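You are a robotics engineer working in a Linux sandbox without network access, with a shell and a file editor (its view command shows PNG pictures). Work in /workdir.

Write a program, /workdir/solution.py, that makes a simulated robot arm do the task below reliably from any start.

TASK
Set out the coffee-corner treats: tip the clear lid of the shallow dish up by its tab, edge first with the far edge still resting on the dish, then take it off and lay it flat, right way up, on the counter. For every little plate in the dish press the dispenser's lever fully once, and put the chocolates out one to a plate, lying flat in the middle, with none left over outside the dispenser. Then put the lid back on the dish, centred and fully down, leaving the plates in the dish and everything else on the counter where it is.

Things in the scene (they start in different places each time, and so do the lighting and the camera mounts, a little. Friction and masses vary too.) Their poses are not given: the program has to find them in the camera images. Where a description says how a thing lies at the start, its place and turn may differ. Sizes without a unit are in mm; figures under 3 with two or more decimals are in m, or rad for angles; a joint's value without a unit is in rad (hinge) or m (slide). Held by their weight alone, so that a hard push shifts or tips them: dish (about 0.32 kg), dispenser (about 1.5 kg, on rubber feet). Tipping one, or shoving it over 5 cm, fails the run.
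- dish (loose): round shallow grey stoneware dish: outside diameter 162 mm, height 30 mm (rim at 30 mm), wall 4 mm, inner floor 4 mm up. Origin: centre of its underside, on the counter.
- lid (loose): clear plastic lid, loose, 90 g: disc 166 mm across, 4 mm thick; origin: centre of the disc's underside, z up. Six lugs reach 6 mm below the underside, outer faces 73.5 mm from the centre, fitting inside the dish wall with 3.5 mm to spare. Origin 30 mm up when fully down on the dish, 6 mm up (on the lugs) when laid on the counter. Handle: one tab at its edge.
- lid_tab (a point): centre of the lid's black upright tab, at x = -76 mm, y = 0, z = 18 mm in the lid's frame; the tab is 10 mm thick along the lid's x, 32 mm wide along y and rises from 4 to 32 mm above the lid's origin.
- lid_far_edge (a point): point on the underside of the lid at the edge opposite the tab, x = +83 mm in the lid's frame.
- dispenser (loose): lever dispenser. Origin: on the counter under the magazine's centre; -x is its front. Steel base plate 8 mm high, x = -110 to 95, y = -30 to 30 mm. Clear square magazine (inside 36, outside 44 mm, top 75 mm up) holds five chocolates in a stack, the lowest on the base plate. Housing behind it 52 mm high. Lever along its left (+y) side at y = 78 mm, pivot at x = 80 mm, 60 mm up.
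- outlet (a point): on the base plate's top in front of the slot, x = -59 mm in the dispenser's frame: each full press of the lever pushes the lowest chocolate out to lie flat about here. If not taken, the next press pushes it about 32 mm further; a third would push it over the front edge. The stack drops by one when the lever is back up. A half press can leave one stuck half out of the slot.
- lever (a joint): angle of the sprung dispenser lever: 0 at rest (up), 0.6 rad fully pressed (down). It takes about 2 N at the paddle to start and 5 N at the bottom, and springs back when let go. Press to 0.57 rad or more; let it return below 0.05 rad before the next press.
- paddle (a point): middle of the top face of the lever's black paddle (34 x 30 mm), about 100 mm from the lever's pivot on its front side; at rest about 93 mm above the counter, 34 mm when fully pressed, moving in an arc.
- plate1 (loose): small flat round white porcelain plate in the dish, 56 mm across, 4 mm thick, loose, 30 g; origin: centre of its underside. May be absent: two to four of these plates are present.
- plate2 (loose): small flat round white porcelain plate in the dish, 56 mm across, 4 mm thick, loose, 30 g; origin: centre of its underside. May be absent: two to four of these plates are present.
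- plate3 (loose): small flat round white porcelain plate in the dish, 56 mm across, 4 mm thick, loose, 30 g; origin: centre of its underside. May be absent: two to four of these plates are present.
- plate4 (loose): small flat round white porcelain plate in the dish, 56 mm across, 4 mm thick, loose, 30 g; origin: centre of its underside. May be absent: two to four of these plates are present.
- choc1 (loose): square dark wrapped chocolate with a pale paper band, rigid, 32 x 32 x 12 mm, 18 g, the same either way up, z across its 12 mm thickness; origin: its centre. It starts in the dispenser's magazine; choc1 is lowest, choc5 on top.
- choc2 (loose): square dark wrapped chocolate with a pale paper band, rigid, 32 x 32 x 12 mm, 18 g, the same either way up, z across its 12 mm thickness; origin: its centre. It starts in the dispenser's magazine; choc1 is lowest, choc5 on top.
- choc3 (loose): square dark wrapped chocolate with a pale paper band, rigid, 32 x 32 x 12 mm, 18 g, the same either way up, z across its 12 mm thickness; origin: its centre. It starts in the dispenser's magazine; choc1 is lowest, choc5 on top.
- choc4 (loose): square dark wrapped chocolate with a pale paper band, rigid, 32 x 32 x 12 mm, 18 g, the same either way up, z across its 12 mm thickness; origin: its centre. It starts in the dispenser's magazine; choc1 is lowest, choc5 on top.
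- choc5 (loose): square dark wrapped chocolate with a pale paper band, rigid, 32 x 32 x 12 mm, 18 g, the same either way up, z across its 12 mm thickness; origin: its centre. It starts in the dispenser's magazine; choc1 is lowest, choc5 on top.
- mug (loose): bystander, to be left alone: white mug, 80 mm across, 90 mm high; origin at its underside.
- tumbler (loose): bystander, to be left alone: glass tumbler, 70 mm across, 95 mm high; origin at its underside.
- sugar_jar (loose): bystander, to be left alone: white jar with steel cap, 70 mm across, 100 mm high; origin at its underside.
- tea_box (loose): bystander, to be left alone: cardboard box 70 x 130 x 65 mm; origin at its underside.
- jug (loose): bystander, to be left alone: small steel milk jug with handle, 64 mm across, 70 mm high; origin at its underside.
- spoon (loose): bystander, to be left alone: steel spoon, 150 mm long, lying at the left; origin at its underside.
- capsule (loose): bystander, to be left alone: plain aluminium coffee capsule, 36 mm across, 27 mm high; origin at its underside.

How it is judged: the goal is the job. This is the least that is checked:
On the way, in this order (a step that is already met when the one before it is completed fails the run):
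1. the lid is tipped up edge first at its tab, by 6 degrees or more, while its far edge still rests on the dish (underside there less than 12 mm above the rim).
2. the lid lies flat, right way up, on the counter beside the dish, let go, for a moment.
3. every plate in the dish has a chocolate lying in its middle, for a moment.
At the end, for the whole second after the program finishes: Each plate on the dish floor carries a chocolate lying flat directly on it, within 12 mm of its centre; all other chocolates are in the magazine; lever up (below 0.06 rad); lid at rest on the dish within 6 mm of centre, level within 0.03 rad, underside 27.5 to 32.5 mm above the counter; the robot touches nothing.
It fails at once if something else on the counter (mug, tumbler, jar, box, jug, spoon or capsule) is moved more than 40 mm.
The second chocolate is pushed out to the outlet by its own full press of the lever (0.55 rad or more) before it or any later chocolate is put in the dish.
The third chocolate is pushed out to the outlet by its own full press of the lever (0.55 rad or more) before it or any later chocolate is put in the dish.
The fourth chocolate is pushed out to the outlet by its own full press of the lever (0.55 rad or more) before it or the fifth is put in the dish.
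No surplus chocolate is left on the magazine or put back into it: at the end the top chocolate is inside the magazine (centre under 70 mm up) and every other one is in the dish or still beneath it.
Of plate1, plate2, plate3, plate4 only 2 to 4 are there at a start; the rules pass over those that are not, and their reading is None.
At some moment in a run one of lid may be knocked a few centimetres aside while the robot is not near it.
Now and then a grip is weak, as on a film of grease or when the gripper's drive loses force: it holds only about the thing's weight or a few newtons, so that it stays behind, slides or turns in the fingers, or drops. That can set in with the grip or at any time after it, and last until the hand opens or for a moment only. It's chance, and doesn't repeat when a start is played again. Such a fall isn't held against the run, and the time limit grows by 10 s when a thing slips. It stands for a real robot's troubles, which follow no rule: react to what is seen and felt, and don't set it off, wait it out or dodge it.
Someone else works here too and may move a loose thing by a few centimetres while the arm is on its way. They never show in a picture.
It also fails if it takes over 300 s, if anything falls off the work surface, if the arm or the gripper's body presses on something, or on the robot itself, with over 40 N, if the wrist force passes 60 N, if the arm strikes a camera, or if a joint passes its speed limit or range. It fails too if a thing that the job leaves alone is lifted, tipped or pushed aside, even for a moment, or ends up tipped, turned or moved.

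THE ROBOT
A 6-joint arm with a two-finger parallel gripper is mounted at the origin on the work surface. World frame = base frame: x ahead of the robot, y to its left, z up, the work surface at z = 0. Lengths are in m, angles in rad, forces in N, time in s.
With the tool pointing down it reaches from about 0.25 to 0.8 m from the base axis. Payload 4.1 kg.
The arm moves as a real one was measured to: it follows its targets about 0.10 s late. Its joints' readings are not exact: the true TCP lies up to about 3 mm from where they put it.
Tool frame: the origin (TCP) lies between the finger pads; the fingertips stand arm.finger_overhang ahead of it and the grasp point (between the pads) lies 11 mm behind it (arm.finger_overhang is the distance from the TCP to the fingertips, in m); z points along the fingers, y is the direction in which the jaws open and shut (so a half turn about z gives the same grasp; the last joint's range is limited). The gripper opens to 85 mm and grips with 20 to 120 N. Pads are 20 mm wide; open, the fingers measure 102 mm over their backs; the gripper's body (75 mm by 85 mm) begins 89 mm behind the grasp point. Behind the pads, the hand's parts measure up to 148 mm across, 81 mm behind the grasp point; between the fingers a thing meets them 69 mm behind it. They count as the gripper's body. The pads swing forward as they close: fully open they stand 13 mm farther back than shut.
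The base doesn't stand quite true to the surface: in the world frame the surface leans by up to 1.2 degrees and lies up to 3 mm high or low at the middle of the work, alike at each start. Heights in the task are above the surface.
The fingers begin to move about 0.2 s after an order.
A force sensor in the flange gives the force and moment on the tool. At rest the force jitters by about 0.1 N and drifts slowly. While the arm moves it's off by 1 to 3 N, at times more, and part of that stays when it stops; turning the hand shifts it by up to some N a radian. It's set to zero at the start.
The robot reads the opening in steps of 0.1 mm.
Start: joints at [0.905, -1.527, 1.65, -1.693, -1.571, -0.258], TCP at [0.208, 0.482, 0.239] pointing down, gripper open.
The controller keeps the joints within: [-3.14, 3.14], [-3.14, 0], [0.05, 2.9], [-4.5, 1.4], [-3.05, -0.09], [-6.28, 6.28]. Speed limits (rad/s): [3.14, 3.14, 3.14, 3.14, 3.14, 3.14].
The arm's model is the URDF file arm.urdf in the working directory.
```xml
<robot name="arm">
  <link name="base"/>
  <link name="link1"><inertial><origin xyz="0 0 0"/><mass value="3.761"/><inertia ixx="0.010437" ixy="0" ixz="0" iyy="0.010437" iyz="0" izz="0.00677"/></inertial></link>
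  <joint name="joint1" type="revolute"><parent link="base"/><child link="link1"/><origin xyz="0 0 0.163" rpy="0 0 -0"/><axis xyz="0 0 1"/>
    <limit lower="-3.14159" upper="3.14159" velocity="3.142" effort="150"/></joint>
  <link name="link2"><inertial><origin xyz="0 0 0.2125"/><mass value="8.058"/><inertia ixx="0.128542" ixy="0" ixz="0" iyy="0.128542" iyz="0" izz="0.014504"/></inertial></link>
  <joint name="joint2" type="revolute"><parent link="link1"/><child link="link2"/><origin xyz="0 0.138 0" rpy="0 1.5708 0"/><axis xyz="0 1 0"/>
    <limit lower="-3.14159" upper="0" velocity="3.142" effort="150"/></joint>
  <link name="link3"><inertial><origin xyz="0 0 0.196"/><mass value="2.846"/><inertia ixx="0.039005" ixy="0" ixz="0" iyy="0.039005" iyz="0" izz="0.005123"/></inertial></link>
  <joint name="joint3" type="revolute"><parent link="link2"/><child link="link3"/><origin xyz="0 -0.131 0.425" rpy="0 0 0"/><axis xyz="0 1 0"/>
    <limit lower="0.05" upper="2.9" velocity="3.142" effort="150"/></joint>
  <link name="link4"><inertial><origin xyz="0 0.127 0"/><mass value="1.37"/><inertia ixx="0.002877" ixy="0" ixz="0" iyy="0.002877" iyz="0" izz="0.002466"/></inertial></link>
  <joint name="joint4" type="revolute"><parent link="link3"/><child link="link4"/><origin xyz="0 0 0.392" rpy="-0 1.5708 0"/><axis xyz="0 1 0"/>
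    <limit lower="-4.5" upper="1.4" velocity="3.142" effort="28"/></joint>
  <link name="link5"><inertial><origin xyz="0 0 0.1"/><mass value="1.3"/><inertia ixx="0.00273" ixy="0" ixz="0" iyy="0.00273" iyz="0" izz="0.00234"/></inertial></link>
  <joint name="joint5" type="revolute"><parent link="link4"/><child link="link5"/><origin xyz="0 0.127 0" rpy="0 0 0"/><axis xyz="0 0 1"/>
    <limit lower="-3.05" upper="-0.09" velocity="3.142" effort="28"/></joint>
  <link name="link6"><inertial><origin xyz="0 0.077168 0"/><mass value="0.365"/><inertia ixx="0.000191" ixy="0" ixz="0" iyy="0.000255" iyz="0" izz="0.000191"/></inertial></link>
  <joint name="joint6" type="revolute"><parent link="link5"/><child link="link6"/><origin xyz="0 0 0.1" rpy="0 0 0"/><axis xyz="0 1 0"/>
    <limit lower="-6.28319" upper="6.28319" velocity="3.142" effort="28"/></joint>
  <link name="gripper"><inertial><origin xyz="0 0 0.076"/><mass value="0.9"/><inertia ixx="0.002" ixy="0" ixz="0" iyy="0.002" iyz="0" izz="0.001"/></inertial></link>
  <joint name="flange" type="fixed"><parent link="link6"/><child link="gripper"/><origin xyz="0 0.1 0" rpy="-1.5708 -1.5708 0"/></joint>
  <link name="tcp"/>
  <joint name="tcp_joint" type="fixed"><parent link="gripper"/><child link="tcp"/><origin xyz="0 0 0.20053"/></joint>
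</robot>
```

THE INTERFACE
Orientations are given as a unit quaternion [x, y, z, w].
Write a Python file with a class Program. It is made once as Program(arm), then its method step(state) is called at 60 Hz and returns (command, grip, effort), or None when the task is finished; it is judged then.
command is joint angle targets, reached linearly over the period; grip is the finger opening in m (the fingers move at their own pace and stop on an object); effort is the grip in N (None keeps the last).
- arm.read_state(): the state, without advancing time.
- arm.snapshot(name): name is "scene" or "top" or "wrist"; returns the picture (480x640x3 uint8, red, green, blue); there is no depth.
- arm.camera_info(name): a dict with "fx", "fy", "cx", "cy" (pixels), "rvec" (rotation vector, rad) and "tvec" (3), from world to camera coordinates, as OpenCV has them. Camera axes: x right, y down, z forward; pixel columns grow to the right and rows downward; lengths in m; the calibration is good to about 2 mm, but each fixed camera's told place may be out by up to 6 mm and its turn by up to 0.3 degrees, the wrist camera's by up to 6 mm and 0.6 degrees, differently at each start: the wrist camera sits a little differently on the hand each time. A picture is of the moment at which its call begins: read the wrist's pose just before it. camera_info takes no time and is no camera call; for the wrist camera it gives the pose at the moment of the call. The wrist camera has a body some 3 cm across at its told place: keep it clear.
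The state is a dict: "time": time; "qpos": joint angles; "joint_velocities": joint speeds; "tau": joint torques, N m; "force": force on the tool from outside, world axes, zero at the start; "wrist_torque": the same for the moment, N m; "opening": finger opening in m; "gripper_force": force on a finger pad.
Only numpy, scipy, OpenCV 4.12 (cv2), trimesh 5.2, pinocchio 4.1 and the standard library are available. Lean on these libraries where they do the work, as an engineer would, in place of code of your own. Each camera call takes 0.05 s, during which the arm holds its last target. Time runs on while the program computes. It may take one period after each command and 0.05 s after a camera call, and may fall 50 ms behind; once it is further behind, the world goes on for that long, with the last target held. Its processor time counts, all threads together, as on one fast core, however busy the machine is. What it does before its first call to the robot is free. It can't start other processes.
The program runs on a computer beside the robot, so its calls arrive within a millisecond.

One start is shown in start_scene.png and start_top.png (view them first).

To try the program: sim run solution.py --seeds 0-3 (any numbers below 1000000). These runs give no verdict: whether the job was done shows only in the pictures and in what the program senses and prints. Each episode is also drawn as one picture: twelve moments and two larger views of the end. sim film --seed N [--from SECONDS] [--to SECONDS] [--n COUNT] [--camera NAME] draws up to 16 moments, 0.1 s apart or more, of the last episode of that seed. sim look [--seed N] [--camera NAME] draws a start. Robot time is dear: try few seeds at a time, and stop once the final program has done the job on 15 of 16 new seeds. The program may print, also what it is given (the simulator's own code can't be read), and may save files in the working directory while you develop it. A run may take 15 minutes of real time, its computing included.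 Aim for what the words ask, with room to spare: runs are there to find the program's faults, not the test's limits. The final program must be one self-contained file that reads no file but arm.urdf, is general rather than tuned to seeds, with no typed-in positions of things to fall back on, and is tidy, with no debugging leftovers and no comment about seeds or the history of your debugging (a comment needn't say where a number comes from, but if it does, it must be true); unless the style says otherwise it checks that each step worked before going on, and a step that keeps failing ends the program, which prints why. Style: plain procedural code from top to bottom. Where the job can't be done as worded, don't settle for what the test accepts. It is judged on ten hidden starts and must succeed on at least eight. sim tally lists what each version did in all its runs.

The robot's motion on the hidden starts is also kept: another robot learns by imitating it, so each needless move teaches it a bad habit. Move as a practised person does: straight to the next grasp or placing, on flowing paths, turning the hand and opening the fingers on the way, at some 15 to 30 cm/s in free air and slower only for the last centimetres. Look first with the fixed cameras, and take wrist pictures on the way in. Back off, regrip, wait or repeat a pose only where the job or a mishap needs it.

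View /workdir/start_scene.png

View /workdir/start_top.png

```bash
cd /workdir; ls -la; sim --help; nproc; python3 -V; cat arm.urdf | head -5
```

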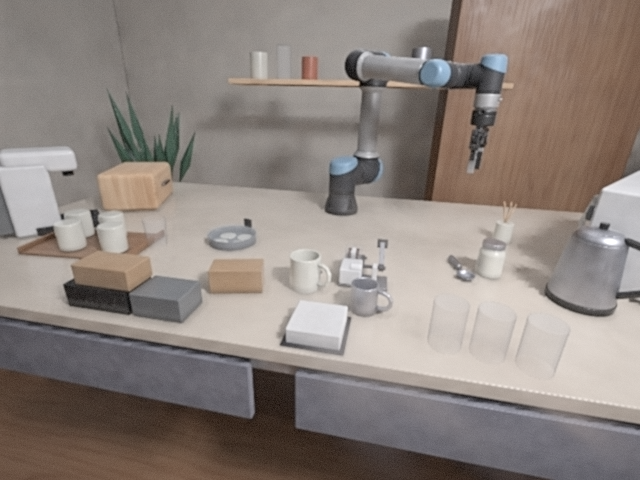

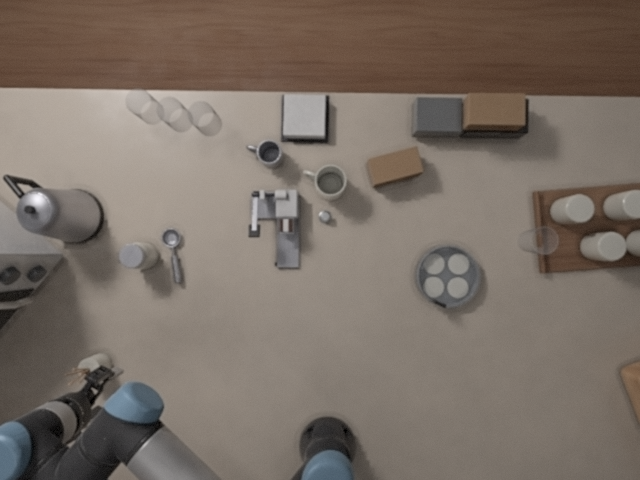

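```text
total 756
drwxr-xr-x  3 agent agent   4096 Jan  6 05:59 .
drwxr-xr-x 23 root  root    4096 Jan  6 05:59 ..
-rw-r--r--  1 agent agent   2854 Jan  1  1970 arm.urdf
drwxr-xr-x  2 agent agent   4096 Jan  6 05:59 pics
-rw-r--r--  1 agent agent 402247 Jan  1  1970 start_scene.png
-rw-r--r--  1 agent agent 350629 Jan  1  1970 start_top.png
usage: sim [-h] {run,look,film,tally} ...

positional arguments:
  {run,look,film,tally}

options:
  -h, --help            show this help message and exit
4
Python 3.13.15
<robot name="arm">
  <link name="base"/>
  <link name="link1"><inertial><origin xyz="0 0 0"/><mass value="3.761"/><inertia ixx="0.010437" ixy="0" ixz="0" iyy="0.010437" iyz="0" izz="0.00677"/></inertial></link>
  <joint name="joint1" type="revolute"><parent link="base"/><child link="link1"/><origin xyz="0 0 0.163" rpy="0 0 -0"/><axis xyz="0 0 1"/>
    <limit lower="-3.14159" upper="3.14159" velocity="3.142" effort="150"/></joint>
```

```bash
cd /workdir; for c in run look film tally; do sim $c --help; done; ls pics; python3 -c "import matplotlib; print(matplotlib.__version__)"; pip list 2>/dev/null
```

```text
usage: sim run [-h] [--seeds SEEDS] [--film] program

positional arguments:
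  program

options:
  -h, --help     show this help message and exit
  --seeds SEEDS
  --film
usage: sim look [-h] [--seed SEED] [--camera CAMERA]

options:
  -h, --help       show this help message and exit
  --seed SEED
  --camera CAMERA
usage: sim film [-h] [--seed SEED] [--from START] [--to STOP] [--n N]
                [--camera CAMERA]

options:
  -h, --help       show this help message and exit
  --seed SEED
  --from START
  --to STOP
  --n N
  --camera CAMERA
usage: sim tally [-h] [program]

positional arguments:
  program

options:
  -h, --help  show this help message and exit
Traceback (most recent call last):
  File "<string>", line 1, in <module>
    import matplotlib; print(matplotlib.__version__)
    ^^^^^^^^^^^^^^^^^
ModuleNotFoundError: No module named 'matplotlib'
```

```bash
cd /workdir; for s in 0 1 2 3; do sim look --seed $s --camera top; done; sim look --seed 0 --camera wrist; ls pics
```

```text
picture: /workdir/pics/look_1.png
picture: /workdir/pics/look_2.png
picture: /workdir/pics/look_3.png
picture: /workdir/pics/look_4.png
picture: /workdir/pics/look_5.png
look_1.png
look_2.png
look_3.png
look_4.png
look_5.png
```

```bash
cd /workdir; python3 -c "
import cv2,numpy as np
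I=[cv2.imread(f'pics/look_{i}.png') for i in range(1,5)]
print(I[0].shape)
cv2.imwrite('pics/m.png',np.vstack([np.hstack(I[:2]),np.hstack(I[2:])]))"
```

View /workdir/pics/m.png

View /workdir/pics/look_5.png

```text
(480, 640, 3)
```

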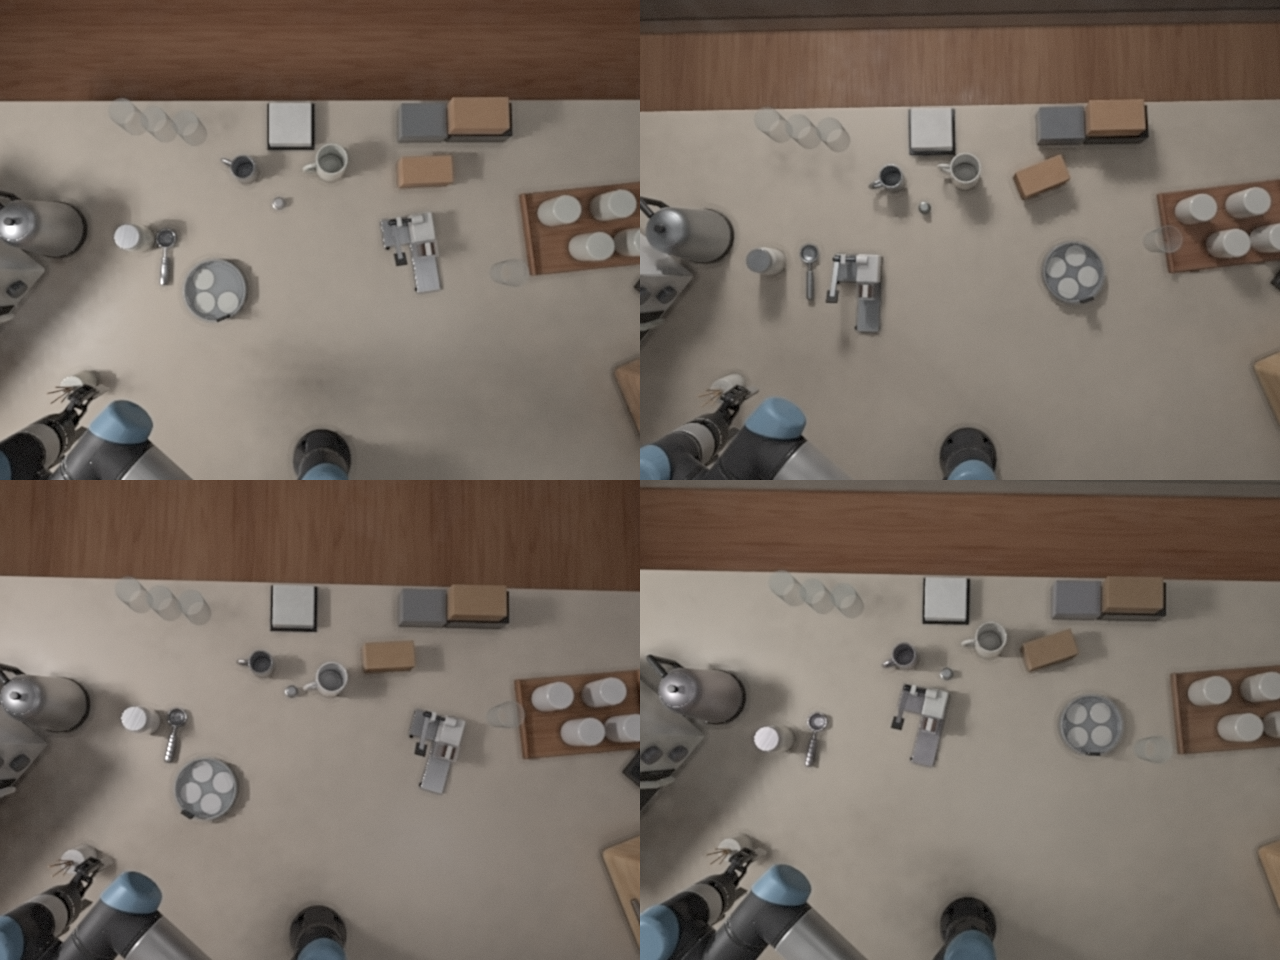

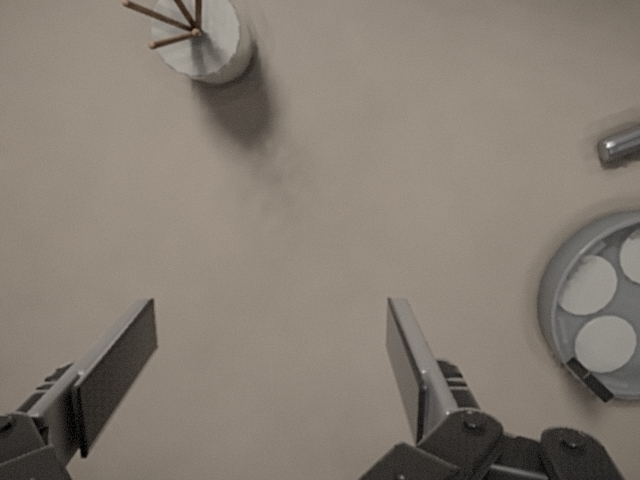

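```bash
cd /workdir; mkdir -p data dev; cat > dev/probe0.py <<'E'
import numpy as np, pickle, os, time
class Program:
    def __init__(s, arm):
        s.arm=arm
    def step(s, st):
        a=s.arm
        d={'state':st,'overhang':a.finger_overhang}
        for n in ('top','scene','wrist'):
            d[n]=(a.snapshot(n),a.camera_info(n))
        k=len([f for f in os.listdir('/workdir/data') if f.startswith('start')])
        pickle.dump(d,open(f'/workdir/data/start_{time.time_ns()}.pkl','wb'))
        print(st, a.finger_overhang, [x for x in dir(a) if not x.startswith('_')])
        for n in ('top','scene','wrist'): print(n,d[n][1])
        return None
E
time sim run dev/probe0.py --seeds 0-1; ls data pics
```

```text
seed 0: ran (1.45 s)
  peaks (forces smoothed over 0.04 s; joint_speed as a share of its limit): {'wrist_N': 0.03, 'joint_speed': 0.0}
  printed:
    {'time': 0.0, 'qpos': array([ 0.904896, -1.527108,  1.649616, -1.6932  , -1.5708  , -0.25812 ]), 'joint_velocities': array([ 5.37779874e-04, -3.56987568e-04, -9.43859172e-04, -6.73886717e-04,
           -1.41474860e-03,  5.34575511e-05]), 'tau': array([-3.88819969e-01, -2.38993245e+01, -2.30382591e+01, -2.55297826e+00,
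           -2.53566570e-03,  3.94625225e-03]), 'force': array([0., 0., 0.]), 'wrist_torque': array([-4.09593247e-05, -5.76310784e-04,  3.48616387e-04]), 'gripper_force': 0.0, 'opening': 0.08536} 0.008 ['Unreachable', 'camera_info', 'finger_overhang', 'read_state', 'snapshot']
    top {'fx': 455.2011373432364, 'fy': 455.2011373432364, 'cx': 315.8261182974558, 'cy': 243.7505365335776, 'rvec': array([ 2.19861595, -2.21367705,  0.06997267]), 'tvec': array([0.01791885, 0.56374088, 1.1943441 ])}
    scene {'fx': 342.9679600363991, 'fy': 342.9679600363991, 'cx': 319.91825916004547, 'cy': 239.98209970051704, 'rvec': array([ 1.36339993,  1.63464605, -1.12145508]), 'tvec': array([ 0.07069363, -0.12933521,  1.55196858])}
    wrist {'fx': 501.9528494560681, 'fy': 501.9528494560681, 'cx': 320.54647936610564, 'cy': 235.25683205381387, 'rvec': array([-2.83541355,  0.58419365,  0.07452917]), 'tvec': array([-0.02054712,  0.47540683,  0.55693161])}
seed 1: ran (1.45 s)
  peaks (forces smoothed over 0.04 s; joint_speed as a share of its limit): {'wrist_N': 0.03, 'joint_speed': 0.0}
  printed:
    {'time': 0.0, 'qpos': array([ 0.904896, -1.527096,  1.649604, -1.6932  , -1.5708  , -0.258096]), 'joint_velocities': array([-0.00024433,  0.00019435, -0.00077705, -0.00025025,  0.00076162,
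            0.0010403 ]), 'tau': array([-3.86685696e-01, -2.39122304e+01, -2.30333879e+01, -2.55151665e+00,
            8.34011626e-03,  9.17463822e-03]), 'force': array([0., 0., 0.]), 'wrist_torque': array([0.00667977, 0.00445292, 0.00251701]), 'gripper_force': 0.0, 'opening': 0.08536} 0.008 ['Unreachable', 'camera_info', 'finger_overhang', 'read_state', 'snapshot']
    top {'fx': 455.2011373432364, 'fy': 455.2011373432364, 'cx': 315.8261182974558, 'cy': 243.7505365335776, 'rvec': array([ 2.17807141, -2.22210805,  0.07699405]), 'tvec': array([0.03812011, 0.55711989, 1.21212423])}
    scene {'fx': 342.9679600363991, 'fy': 342.9679600363991, 'cx': 319.91825916004547, 'cy': 239.98209970051704, 'rvec': array([ 1.36685749,  1.58658665, -1.12211875]), 'tvec': array([ 0.04835808, -0.12058817,  1.54305211])}
    wrist {'fx': 501.9528494560681, 'fy': 501.9528494560681, 'cx': 320.54647936610564, 'cy': 235.25683205381387, 'rvec': array([-2.83541355,  0.58419365,  0.07452917]), 'tvec': array([-0.02055753,  0.47540555,  0.55693226])}
2 run
data:
start_1799215244198918350.pkl
start_1799215244224995563.pkl

pics:
look_1.png
look_2.png
look_3.png
look_4.png
look_5.png
m.png

real	0m8.691s
user	0m0.065s
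sys	0m0.029s
```

```bash
cd /workdir; sim run dev/probe0.py --seeds 2-23 | grep -c ran; cat > dev/common.py <<'E'
import numpy as np, pickle, glob, cv2, pinocchio as pin
np.set_printoptions(precision=4,suppress=True,linewidth=150)
S=[pickle.load(open(f,'rb')) for f in sorted(glob.glob('/workdir/data/start_*.pkl'))]
def pose(ci):
    R=cv2.Rodrigues(np.array(ci['rvec']))[0]; return R.T,-R.T@ci['tvec']
def mosaic(I,c):
    I=list(I)
    while len(I)%c: I.append(np.zeros_like(I[0]))
    return np.vstack([np.hstack(I[i:i+c]) for i in range(0,len(I),c)])
def save(n,im): cv2.imwrite('/workdir/pics/'+n,im[...,::-1] if im.ndim==3 else im)
E
cd dev; python3 -c "
from common import *
m=pin.buildModelFromUrdf('../arm.urdf');d=m.createData()
pin.framesForwardKinematics(m,d,S[0]['state']['qpos']);T=d.oMf[m.getFrameId('tcp')];print(T)
for s in S[:5]:
  for n in ('top','scene'): print(n,pose(s[n][1])[1],pose(s[n][1])[0][:,2])
  R,p=pose(s['wrist'][1]);print(T.rotation.T@R,T.rotation.T@(p-T.translation))
save('m.png',mosaic([s['top'][0][100:400,60:600] for s in S[4:16]],3))
save('m2.png',mosaic([s['top'][0][100:400,60:600] for s in S[16:24]],3))
"
```

View /workdir/pics/m.png

View /workdir/pics/m2.png

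```text
22
  R =
    0.396591     0.917995 -6.27276e-05
    0.917995    -0.396591 -9.15414e-05
-0.000108912 -2.12791e-05           -1
  p = 0.208206 0.481934 0.239148

top [0.4898 0.0453 1.2406] [ 0.0554 -0.015  -0.9984]
scene [1.4833 0.1801 0.4067] [-0.9304 -0.144  -0.337 ]
[[ 0.0013 -0.9687 -0.2482]
 [ 1.      0.0014 -0.0002]
 [ 0.0006 -0.2482  0.9687]] [ 0.0738  0.02   -0.1823]
top [0.5079 0.0348 1.2188] [ 0.0464 -0.0171 -0.9988]
scene [1.4806 0.2043 0.4432] [-0.9159 -0.1712 -0.3631]
[[ 0.0013 -0.9687 -0.2482]
 [ 1.      0.0014 -0.0002]
 [ 0.0006 -0.2482  0.9687]] [ 0.0738  0.02   -0.1823]
top [0.5012 0.0619 1.2471] [ 0.0511 -0.0393 -0.9979]
scene [1.4991 0.2116 0.4277] [-0.916  -0.1914 -0.3525]
[[ 0.0013 -0.9687 -0.2482]
 [ 1.      0.0014 -0.0002]
 [ 0.0006 -0.2482  0.9687]] [ 0.0738  0.02   -0.1823]
top [0.5152 0.0459 1.2458] [ 0.0216 -0.0044 -0.9998]
scene [1.4989 0.1948 0.4301] [-0.9175 -0.1741 -0.3576]
[[ 0.0013 -0.9687 -0.2482]
 [ 1.      0.0014 -0.0002]
 [ 0.0006 -0.2482  0.9687]] [ 0.0738  0.02   -0.1823]
top [0.5014 0.0564 1.23  ] [ 0.0405 -0.0329 -0.9986]
scene [1.4868 0.1912 0.4307] [-0.9229 -0.1724 -0.3442]
[[ 0.0013 -0.9687 -0.2482]
 [ 1.      0.0014 -0.0002]
 [ 0.0006 -0.2482  0.9687]] [ 0.0738  0.02   -0.1823]
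```

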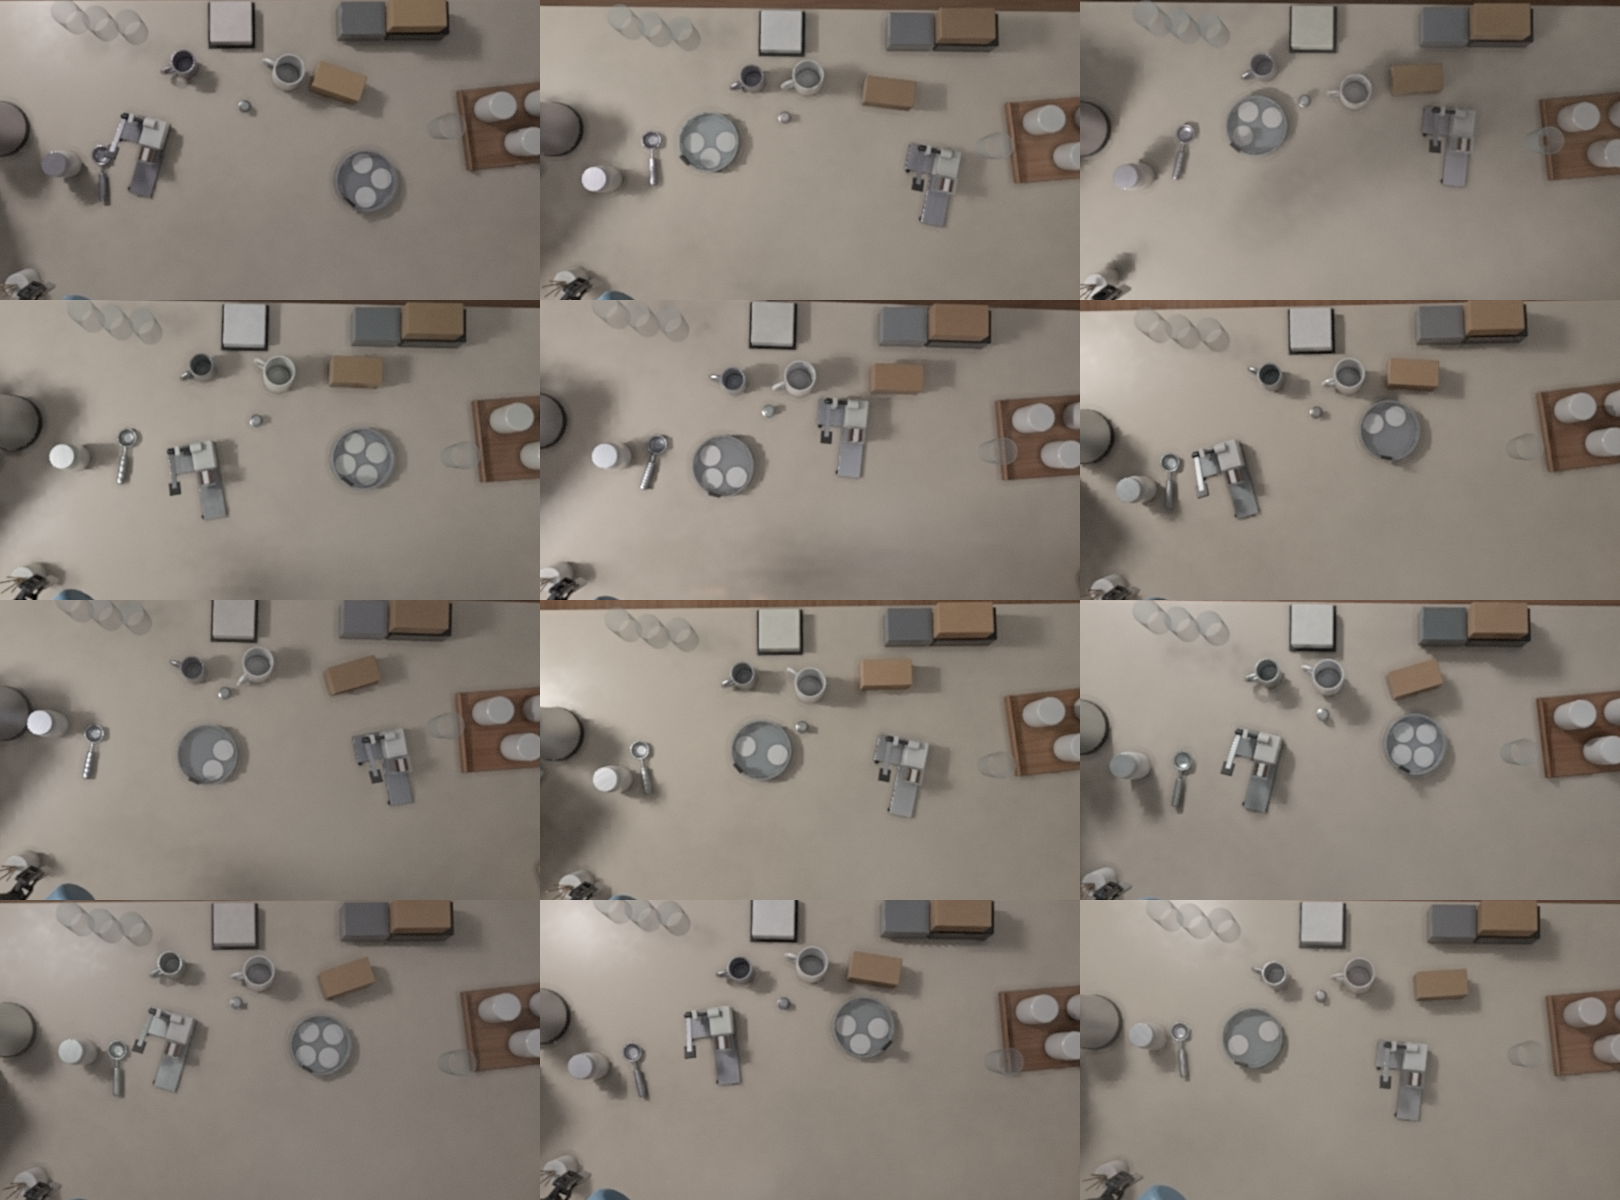

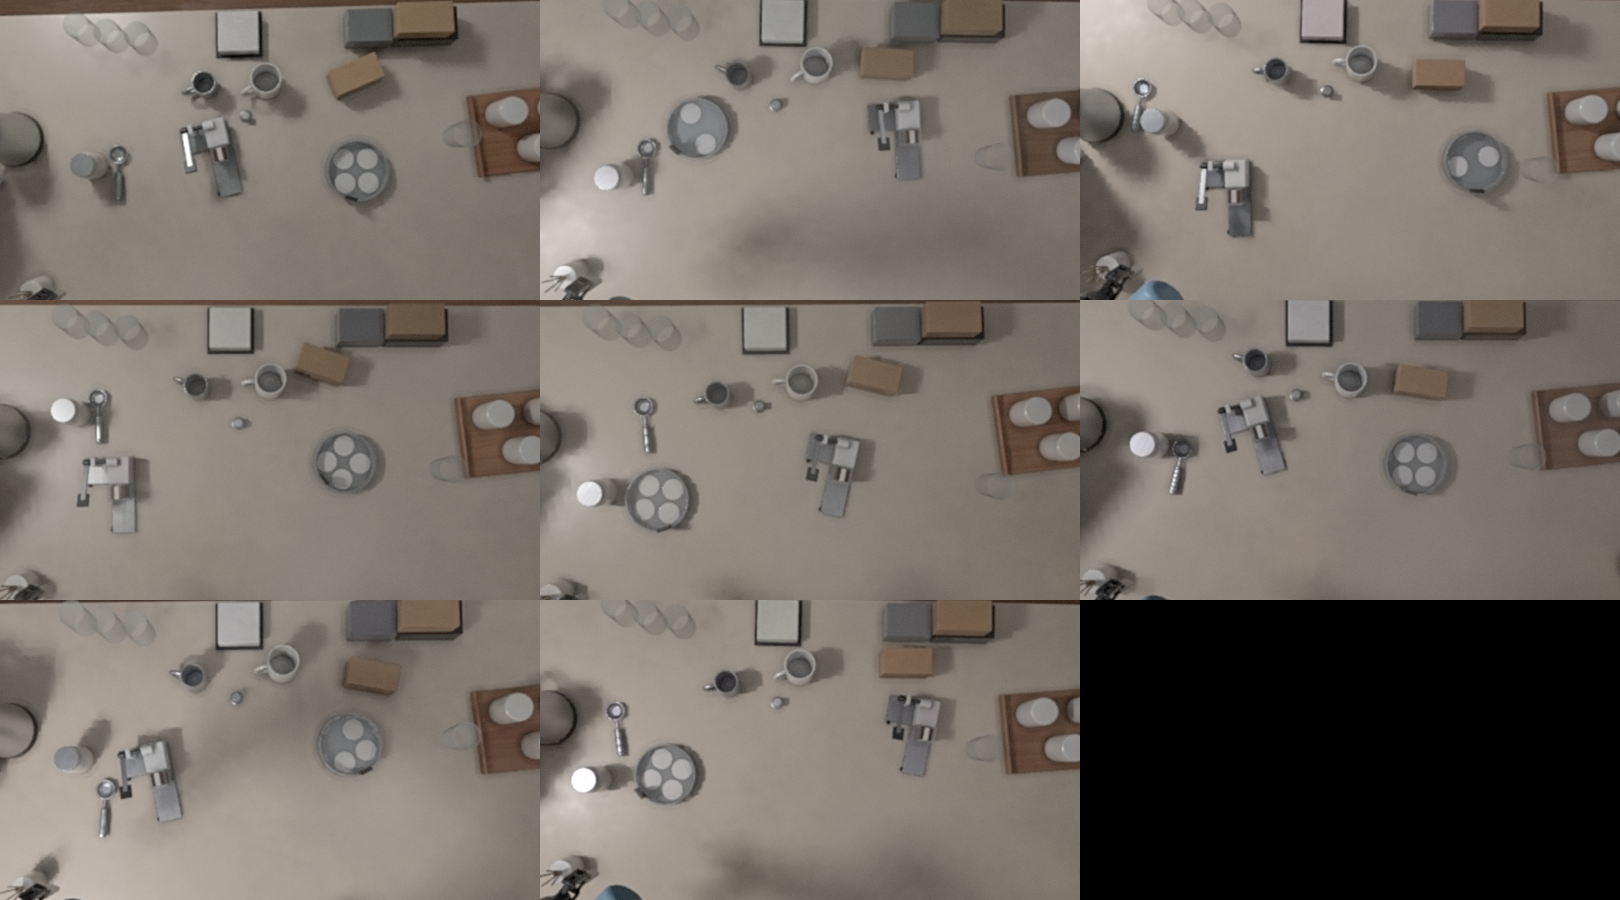

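```bash
cd /workdir/dev; python3 -c "
from common import *
def rect(s,z=0.01,res=0.002):
    im,ci=s['top']; xs=np.arange(0.8,0.15,-res); ys=np.arange(0.55,-0.55,-res)
    X,Y=np.meshgrid(xs,ys,indexing='ij'); P=np.stack([X,Y,X*0+z],-1)
    R,p=pose(ci); C=(P-p)@R
    return cv2.remap(im,(C[...,0]/C[...,2]*ci['fx']+ci['cx']).astype('f'),(C[...,1]/C[...,2]*ci['fy']+ci['cy']).astype('f'),cv2.INTER_CUBIC)
out=[]
for i in (0,4,6,17):
    r=rect(S[i]); f=cv2.GaussianBlur(r.astype('f'),(0,0),1)
    ch=np.log((f[...,0]+3)/(f[...,2]+3)); m=np.median(ch); print(m)
    out+=[r,cv2.cvtColor(np.clip(128+(ch-m)*600,0,255).astype('u1'),cv2.COLOR_GRAY2RGB)]
save('m.png',cv2.resize(mosaic(out,2),None,fx=1.3,fy=1.3))
save('m2.png',mosaic([s['wrist'][0] for s in S[:6]],3))
"
```

View /workdir/pics/m.png

View /workdir/pics/m2.png

```text
0.14000171
0.12841746
0.13031954
0.122672155
```

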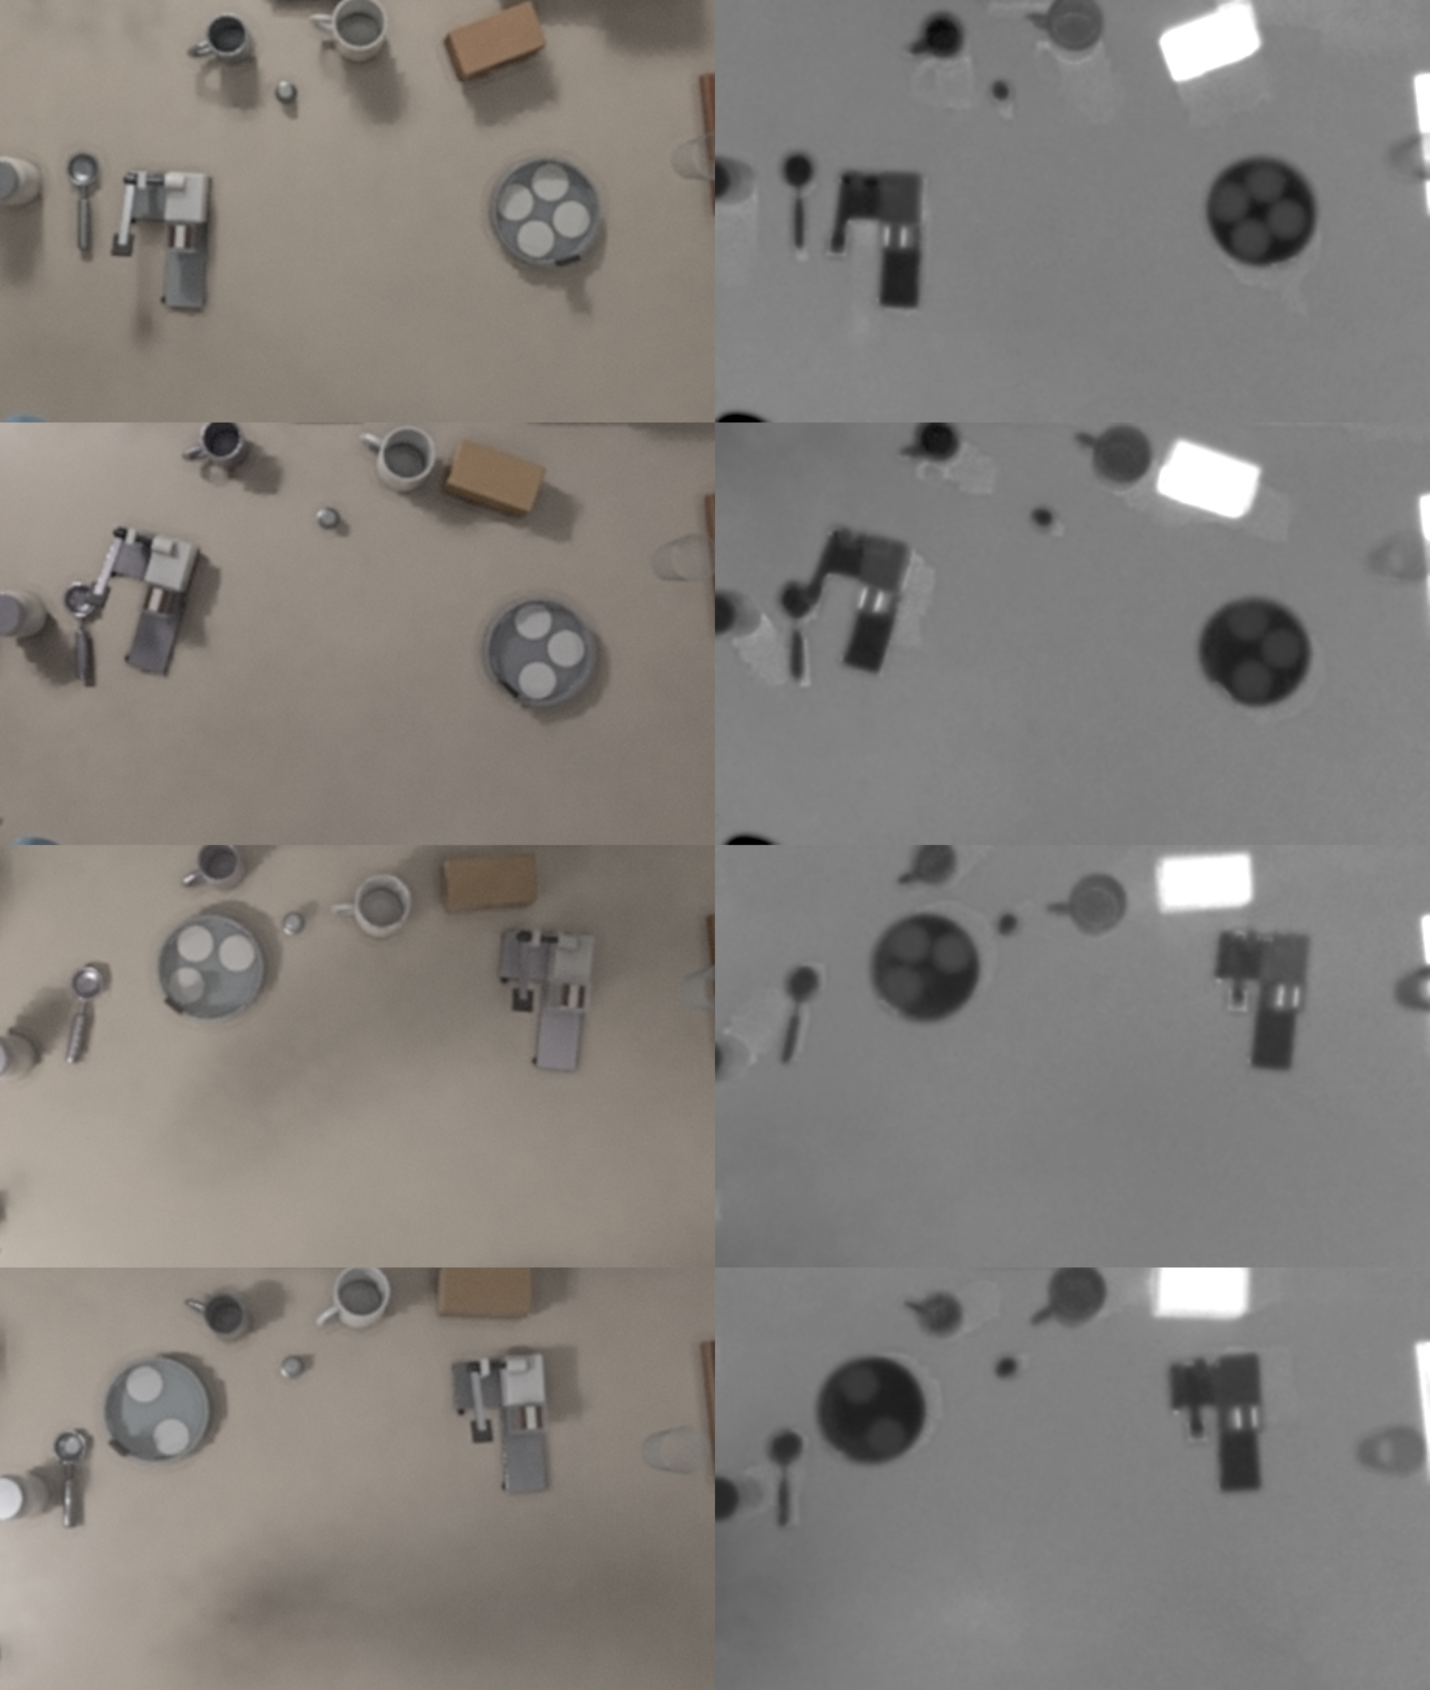

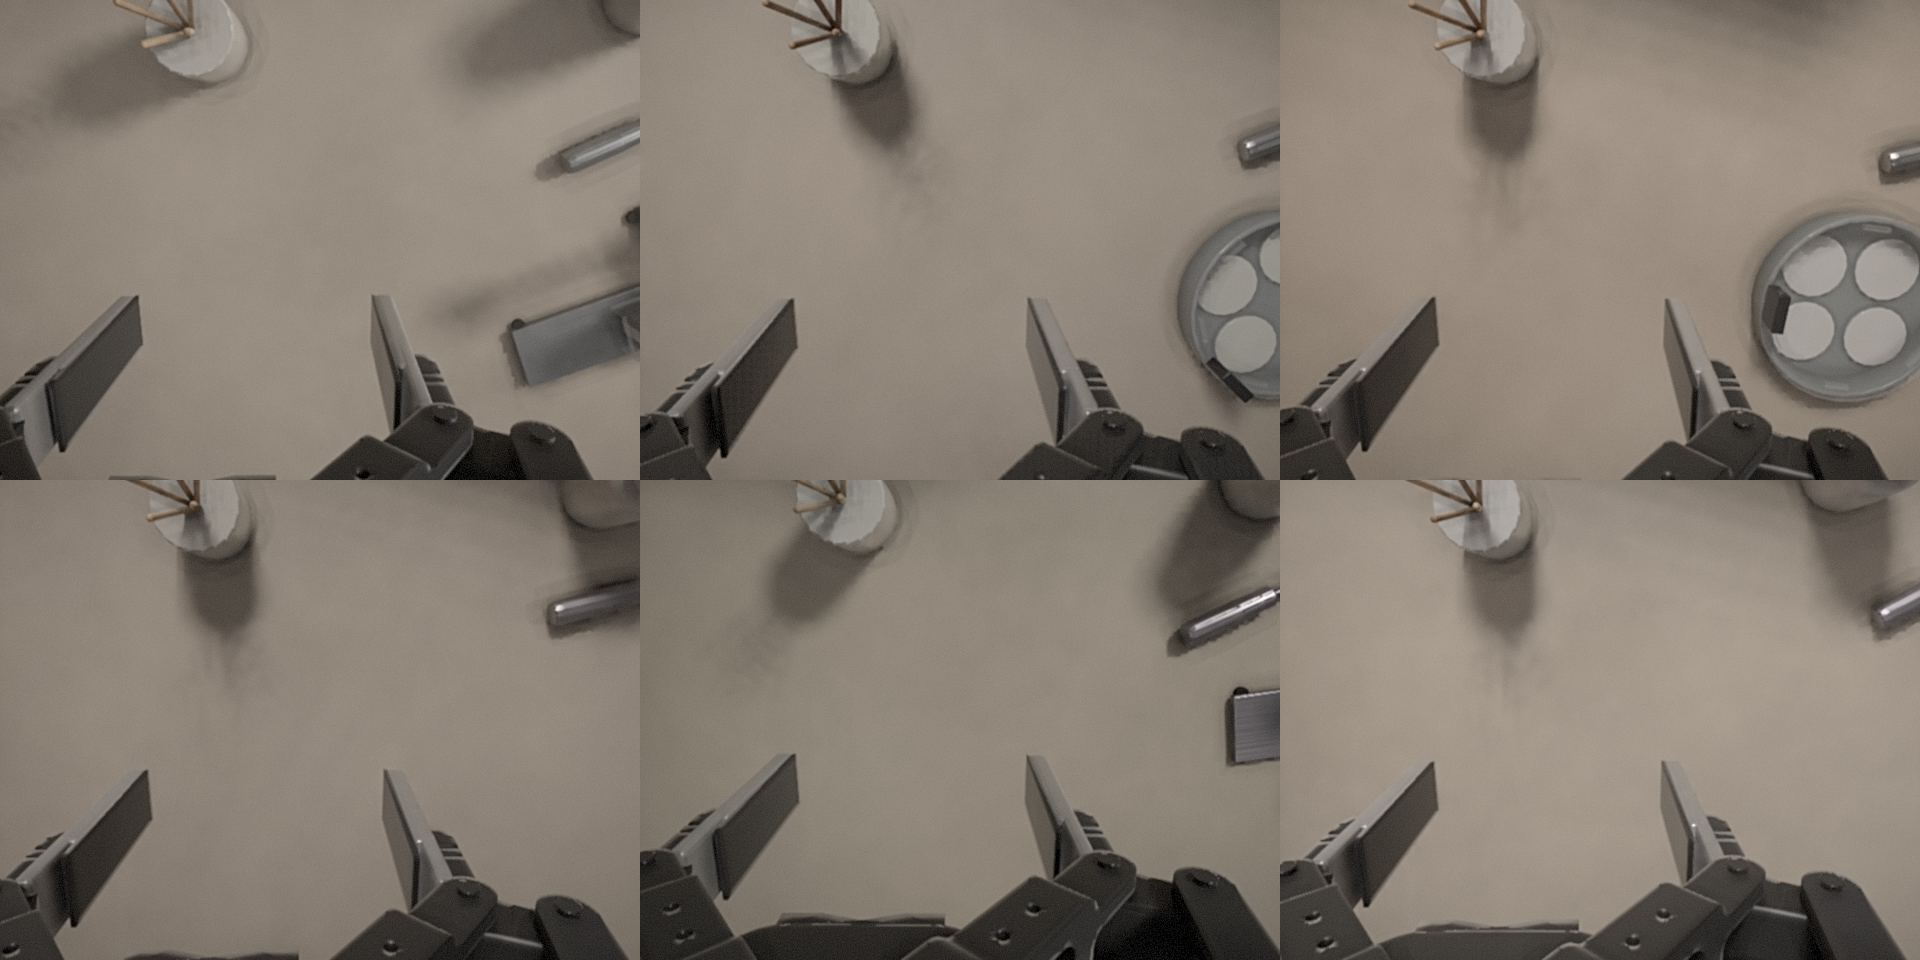

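```bash
cd /workdir; cat > dev/base.py <<'E'
import numpy as np, cv2, pinocchio as pin, pickle, time
from scipy.spatial.transform import Rotation as Rot
M=pin.buildModelFromUrdf('/workdir/arm.urdf');D=M.createData();F=M.getFrameId('tcp')
def fk(q):
    pin.framesForwardKinematics(M,D,q); return D.oMf[F].homogeneous.copy()
def ik(T,q):
    q=q.copy()
    for _ in range(10):
        pin.framesForwardKinematics(M,D,q); e=pin.log6(D.oMf[F].actInv(pin.SE3(T))).vector
        if abs(e).max()<1e-6: break
        q+=np.linalg.solve(pin.computeFrameJacobian(M,D,q,F),e)
    return q
def TT(v):
    T=np.eye(4);T[:3,3]=v[:3];c,s=np.cos(v[3]),np.sin(v[3]);T[:3,:3]=[[c,s,0],[s,-c,0],[0,0,-1]];return T
def pose(ci):
    R=cv2.Rodrigues(np.array(ci['rvec']))[0]; return R.T,-R.T@ci['tvec']
def coarse(im,ci):
    res=.004;xs=np.arange(0.15,0.85,res); ys=np.arange(-0.55,0.55,res)
    X,Y=np.meshgrid(xs,ys,indexing='ij'); P=np.stack([X,Y,X*0+.015],-1)
    R,p=pose(ci); C=(P-p)@R
    f=cv2.GaussianBlur(im.astype('f'),(0,0),1); ch=np.log((f[...,0]+3)/(f[...,2]+3))
    r=cv2.remap(ch,(C[...,0]/C[...,2]*ci['fx']+ci['cx']).astype('f'),(C[...,1]/C[...,2]*ci['fy']+ci['cy']).astype('f'),cv2.INTER_LINEAR)
    c=np.clip((np.median(r)-r)/.09,0,1).astype('f')
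    g=np.arange(-36,37)*res;U,V=np.meshgrid(g,g,indexing='ij');rr=np.hypot(U,V)
    a=(rr<.08)*1.;b=(rr>.088)&(rr<.105);k=a/a.sum()-b/b.sum()
    s=cv2.filter2D(c,-1,k);i,j=np.unravel_index(s.argmax(),s.shape);dish=(xs[i],ys[j],s.max())
    c[np.hypot(X-xs[i],Y-ys[j])<.09]=0
    best=(0,)
    for th in np.radians(np.arange(-60,61,3)):
        u=U*np.cos(th)+V*np.sin(th);v=-U*np.sin(th)+V*np.cos(th)
        a=((abs(v)<.03)&(u>-.11)&(u<.095))|((u>.03)&(u<.095)&(v>0)&(v<.09))
        b=(cv2.dilate(a.astype('u1'),np.ones((11,11)))>0)&~a;k=a/a.sum()-b/b.sum()
        s=cv2.filter2D(c,-1,k);i,j=np.unravel_index(s.argmax(),s.shape)
        best=max(best,(s.max(),xs[i],ys[j],th))
    return np.array(dish),np.array(best[1:]+best[:1])
E
cat dev/base.py > dev/probe1.py; cat >> dev/probe1.py <<'E'
class Program:
    def __init__(s,arm):
        s.arm=arm;s.g=s.job();s.log=[];s.pics=[];s.grip=.085;s.eff=40
    def step(s,st):
        s.st=st
        try: next(s.g)
        except StopIteration:
            pickle.dump((s.log,s.pics),open('/workdir/data/p1.pkl','wb'));return None
        s.q=ik(TT(s.v),s.q);s.log.append((st,s.v.copy(),s.grip))
        return s.q,s.grip,s.eff
    def snap(s,tag,n='wrist'):
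        st=s.arm.read_state();ci=s.arm.camera_info(n);s.pics.append((tag,n,s.arm.snapshot(n),ci,st))
    def go(s,v,T=None,snap=None):
        v=np.array(v,float);a=s.v.copy()
        T=T or max(.5,np.linalg.norm(v[:3]-a[:3])/.16,abs(v[3]-a[3])/.9);n=int(T*60)
        for i in range(1,n+1):
            u=i/n;s.v=a+(v-a)*u**3*(10-15*u+6*u*u);yield
            if snap and i==int(n*.7): s.snap(snap)
    def wait(s,T):
        for i in range(int(T*60)): yield
    def touch(s,z,lim=6,sp=.015):
        yield from s.wait(.2)
        f0=s.st['force'][2]
        while s.v[2]>z and s.st['force'][2]-f0<lim:
            s.v[2]-=sp/60;yield
        print('touch',fk(s.st['qpos'])[:3,3].round(4),s.v.round(4),s.st['force'],s.st['opening'],s.st['time'])
        yield from s.wait(.25)
    def job(s):
        s.q=s.st['qpos'].copy();T=fk(s.q);s.v=np.r_[T[:3,3],np.arctan2(T[1,0],T[0,0])]
        s.snap('start','top');s.snap('start')
        dish,d=coarse(*s.pics[0][2:4]);print(dish,d)
        def L(x,y,z,dy=0): return [d[0]+x*np.cos(d[2])-y*np.sin(d[2]),d[1]+x*np.sin(d[2])+y*np.cos(d[2]),z,d[2]+dy]
        yield from s.go(L(-.04,.03,.2),snap='moving');yield from s.wait(.3);s.snap('disp')
        for g in (.06,.045,.03,.015,0):
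            s.grip=g;yield from s.wait(.6);s.snap('fing')
        yield from s.go(L(-.016,.078,.13));yield from s.wait(.3);s.snap('disp')
        yield from s.touch(.035,9,.025);s.snap('pressed');s.snap('pressed','top');s.snap('pressed','scene')
        yield from s.go(L(-.016,.078,.13));s.grip=.06
        yield from s.go(L(-.059,0,.12));yield from s.wait(.3);s.snap('disp')
        yield from s.go(L(-.059,0,.05));yield from s.wait(.3);s.snap('disp')
        yield from s.go(L(-.059,0,.14));s.grip=0
        yield from s.go(L(-.0,0,.16,np.pi/2));yield from s.wait(.3);s.snap('disp')
        yield from s.go(L(0.02,0,.16,np.pi));yield from s.wait(.3);s.snap('disp')
        s.grip=.04
        yield from s.go([dish[0]-.076,dish[1],.16,np.pi/2],snap='moving');yield from s.wait(.3);s.snap('dish');s.snap('dish','top')
        yield from s.go([dish[0]-.076,dish[1],.09,np.pi/2]);yield from s.wait(.3);s.snap('dish')
        yield from s.go([dish[0]-.02,dish[1],.13,0]);yield from s.wait(.3);s.snap('dish')
        s.grip=0
        for p in ([.32,-.3],[.6,-.07],[.32,0.0],[.30,.28]):
            yield from s.go(p+[.13,0]);yield from s.go(p+[.025,0]);yield from s.touch(-.01)
            if p[1]==0:
                for g in (.032,.085):
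                    yield from s.go(p+[.025,0]);s.grip=g;yield from s.wait(.6);yield from s.touch(-.025)
                yield from s.go(p+[.03,0]);s.grip=0
            yield from s.go(p+[.13,0])
E
cd dev; python3 -c "
from common import *
from base import coarse
for s in S: print(*coarse(*s['top']))
"; cd ..; sim run dev/probe1.py --seeds 1
```

```text
[ 0.474  -0.29    0.9348] [0.438  0.266  0.     0.7243]
[0.446  0.282  0.9337] [ 0.542  -0.266   0.1571  0.6446]
[0.39   0.306  0.9261] [ 0.494  -0.33   -0.2618  0.6285]
[ 0.55   -0.326   0.9367] [ 0.538   0.11   -0.1571  0.75  ]
[ 0.45   -0.278   0.9356] [ 0.526   0.302  -0.2094  0.6911]
[0.574  0.274  0.9212] [ 0.462  -0.346  -0.1571  0.6623]
[0.61   0.226  0.9331] [ 0.562  -0.31   -0.0524  0.6462]
[ 0.53  -0.246  0.944] [0.47   0.166  0.2618 0.7414]
[0.494  0.198  0.9432] [ 0.578  -0.146  -0.0524  0.6308]
[ 0.606  -0.126   0.9489] [0.49   0.29   0.3142 0.6926]
[0.506  0.146  0.9352] [ 0.49   -0.362   0.2618  0.646 ]
[0.542  0.134  0.9322] [ 0.474  -0.262  -0.1571  0.6445]
[ 0.562  -0.194   0.9368] [ 0.49    0.214  -0.1571  0.7299]
[ 0.562  -0.146   0.9284] [ 0.55    0.25   -0.2618  0.6815]
[ 0.586  -0.162   0.9523] [0.534  0.21   0.2094 0.711 ]
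[0.562  0.266  0.8952] [ 0.458  -0.166  -0.1047  0.6682]
[ 0.49   -0.238   0.9368] [0.542  0.126  0.2618 0.6972]
[0.582  0.31   0.8915] [ 0.566  -0.25    0.1047  0.6708]
[ 0.502  -0.334   0.9427] [0.398  0.298  0.1047 0.6914]
[ 0.522  -0.226   0.9496] [0.442  0.374  0.1047 0.6147]
[0.434  0.378  0.8263] [ 0.49   -0.106  -0.2094  0.6609]
[ 0.494  -0.218   0.8986] [0.574  0.202  0.3665 0.7265]
[ 0.55   -0.214   0.9373] [0.466  0.286  0.2618 0.7091]
[0.454  0.374  0.7918] [ 0.574  -0.314  -0.1571  0.6696]
seed 1: stopped at 37.61 s: the force at the wrist passed 60 N (37.61 s)
  peaks (forces smoothed over 0.04 s; joint_speed as a share of its limit): {'wrist_N': 61.76, 'joint_speed': 0.56}
  printed:
    [ 0.474      -0.29        0.93477368] [0.438      0.266      0.         0.72432053]
    touch [0.4229 0.344  0.0375] [0.422  0.344  0.0346 0.    ] [-0.8212962  -1.34353771  5.84801061] 0.0 10.3333
    touch [ 0.32   -0.3     0.0131] [ 0.32   -0.3     0.0117  0.    ] [-5.68441566  1.0996354  12.0649137 ] -0.0 27.2167
    touch [ 0.6    -0.07    0.0054] [ 0.6   -0.07   0.004  0.   ] [-8.1038019   0.15219297 13.40463302] -0.0 32.7
    touch [ 0.32   -0.      0.0091] [0.32   0.     0.0077 0.    ] [-7.79374381  0.41366363 14.08047466] -0.0 37.5333
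seed 1 drawn, picture: /workdir/pics/film_25_1.png
1 run
```

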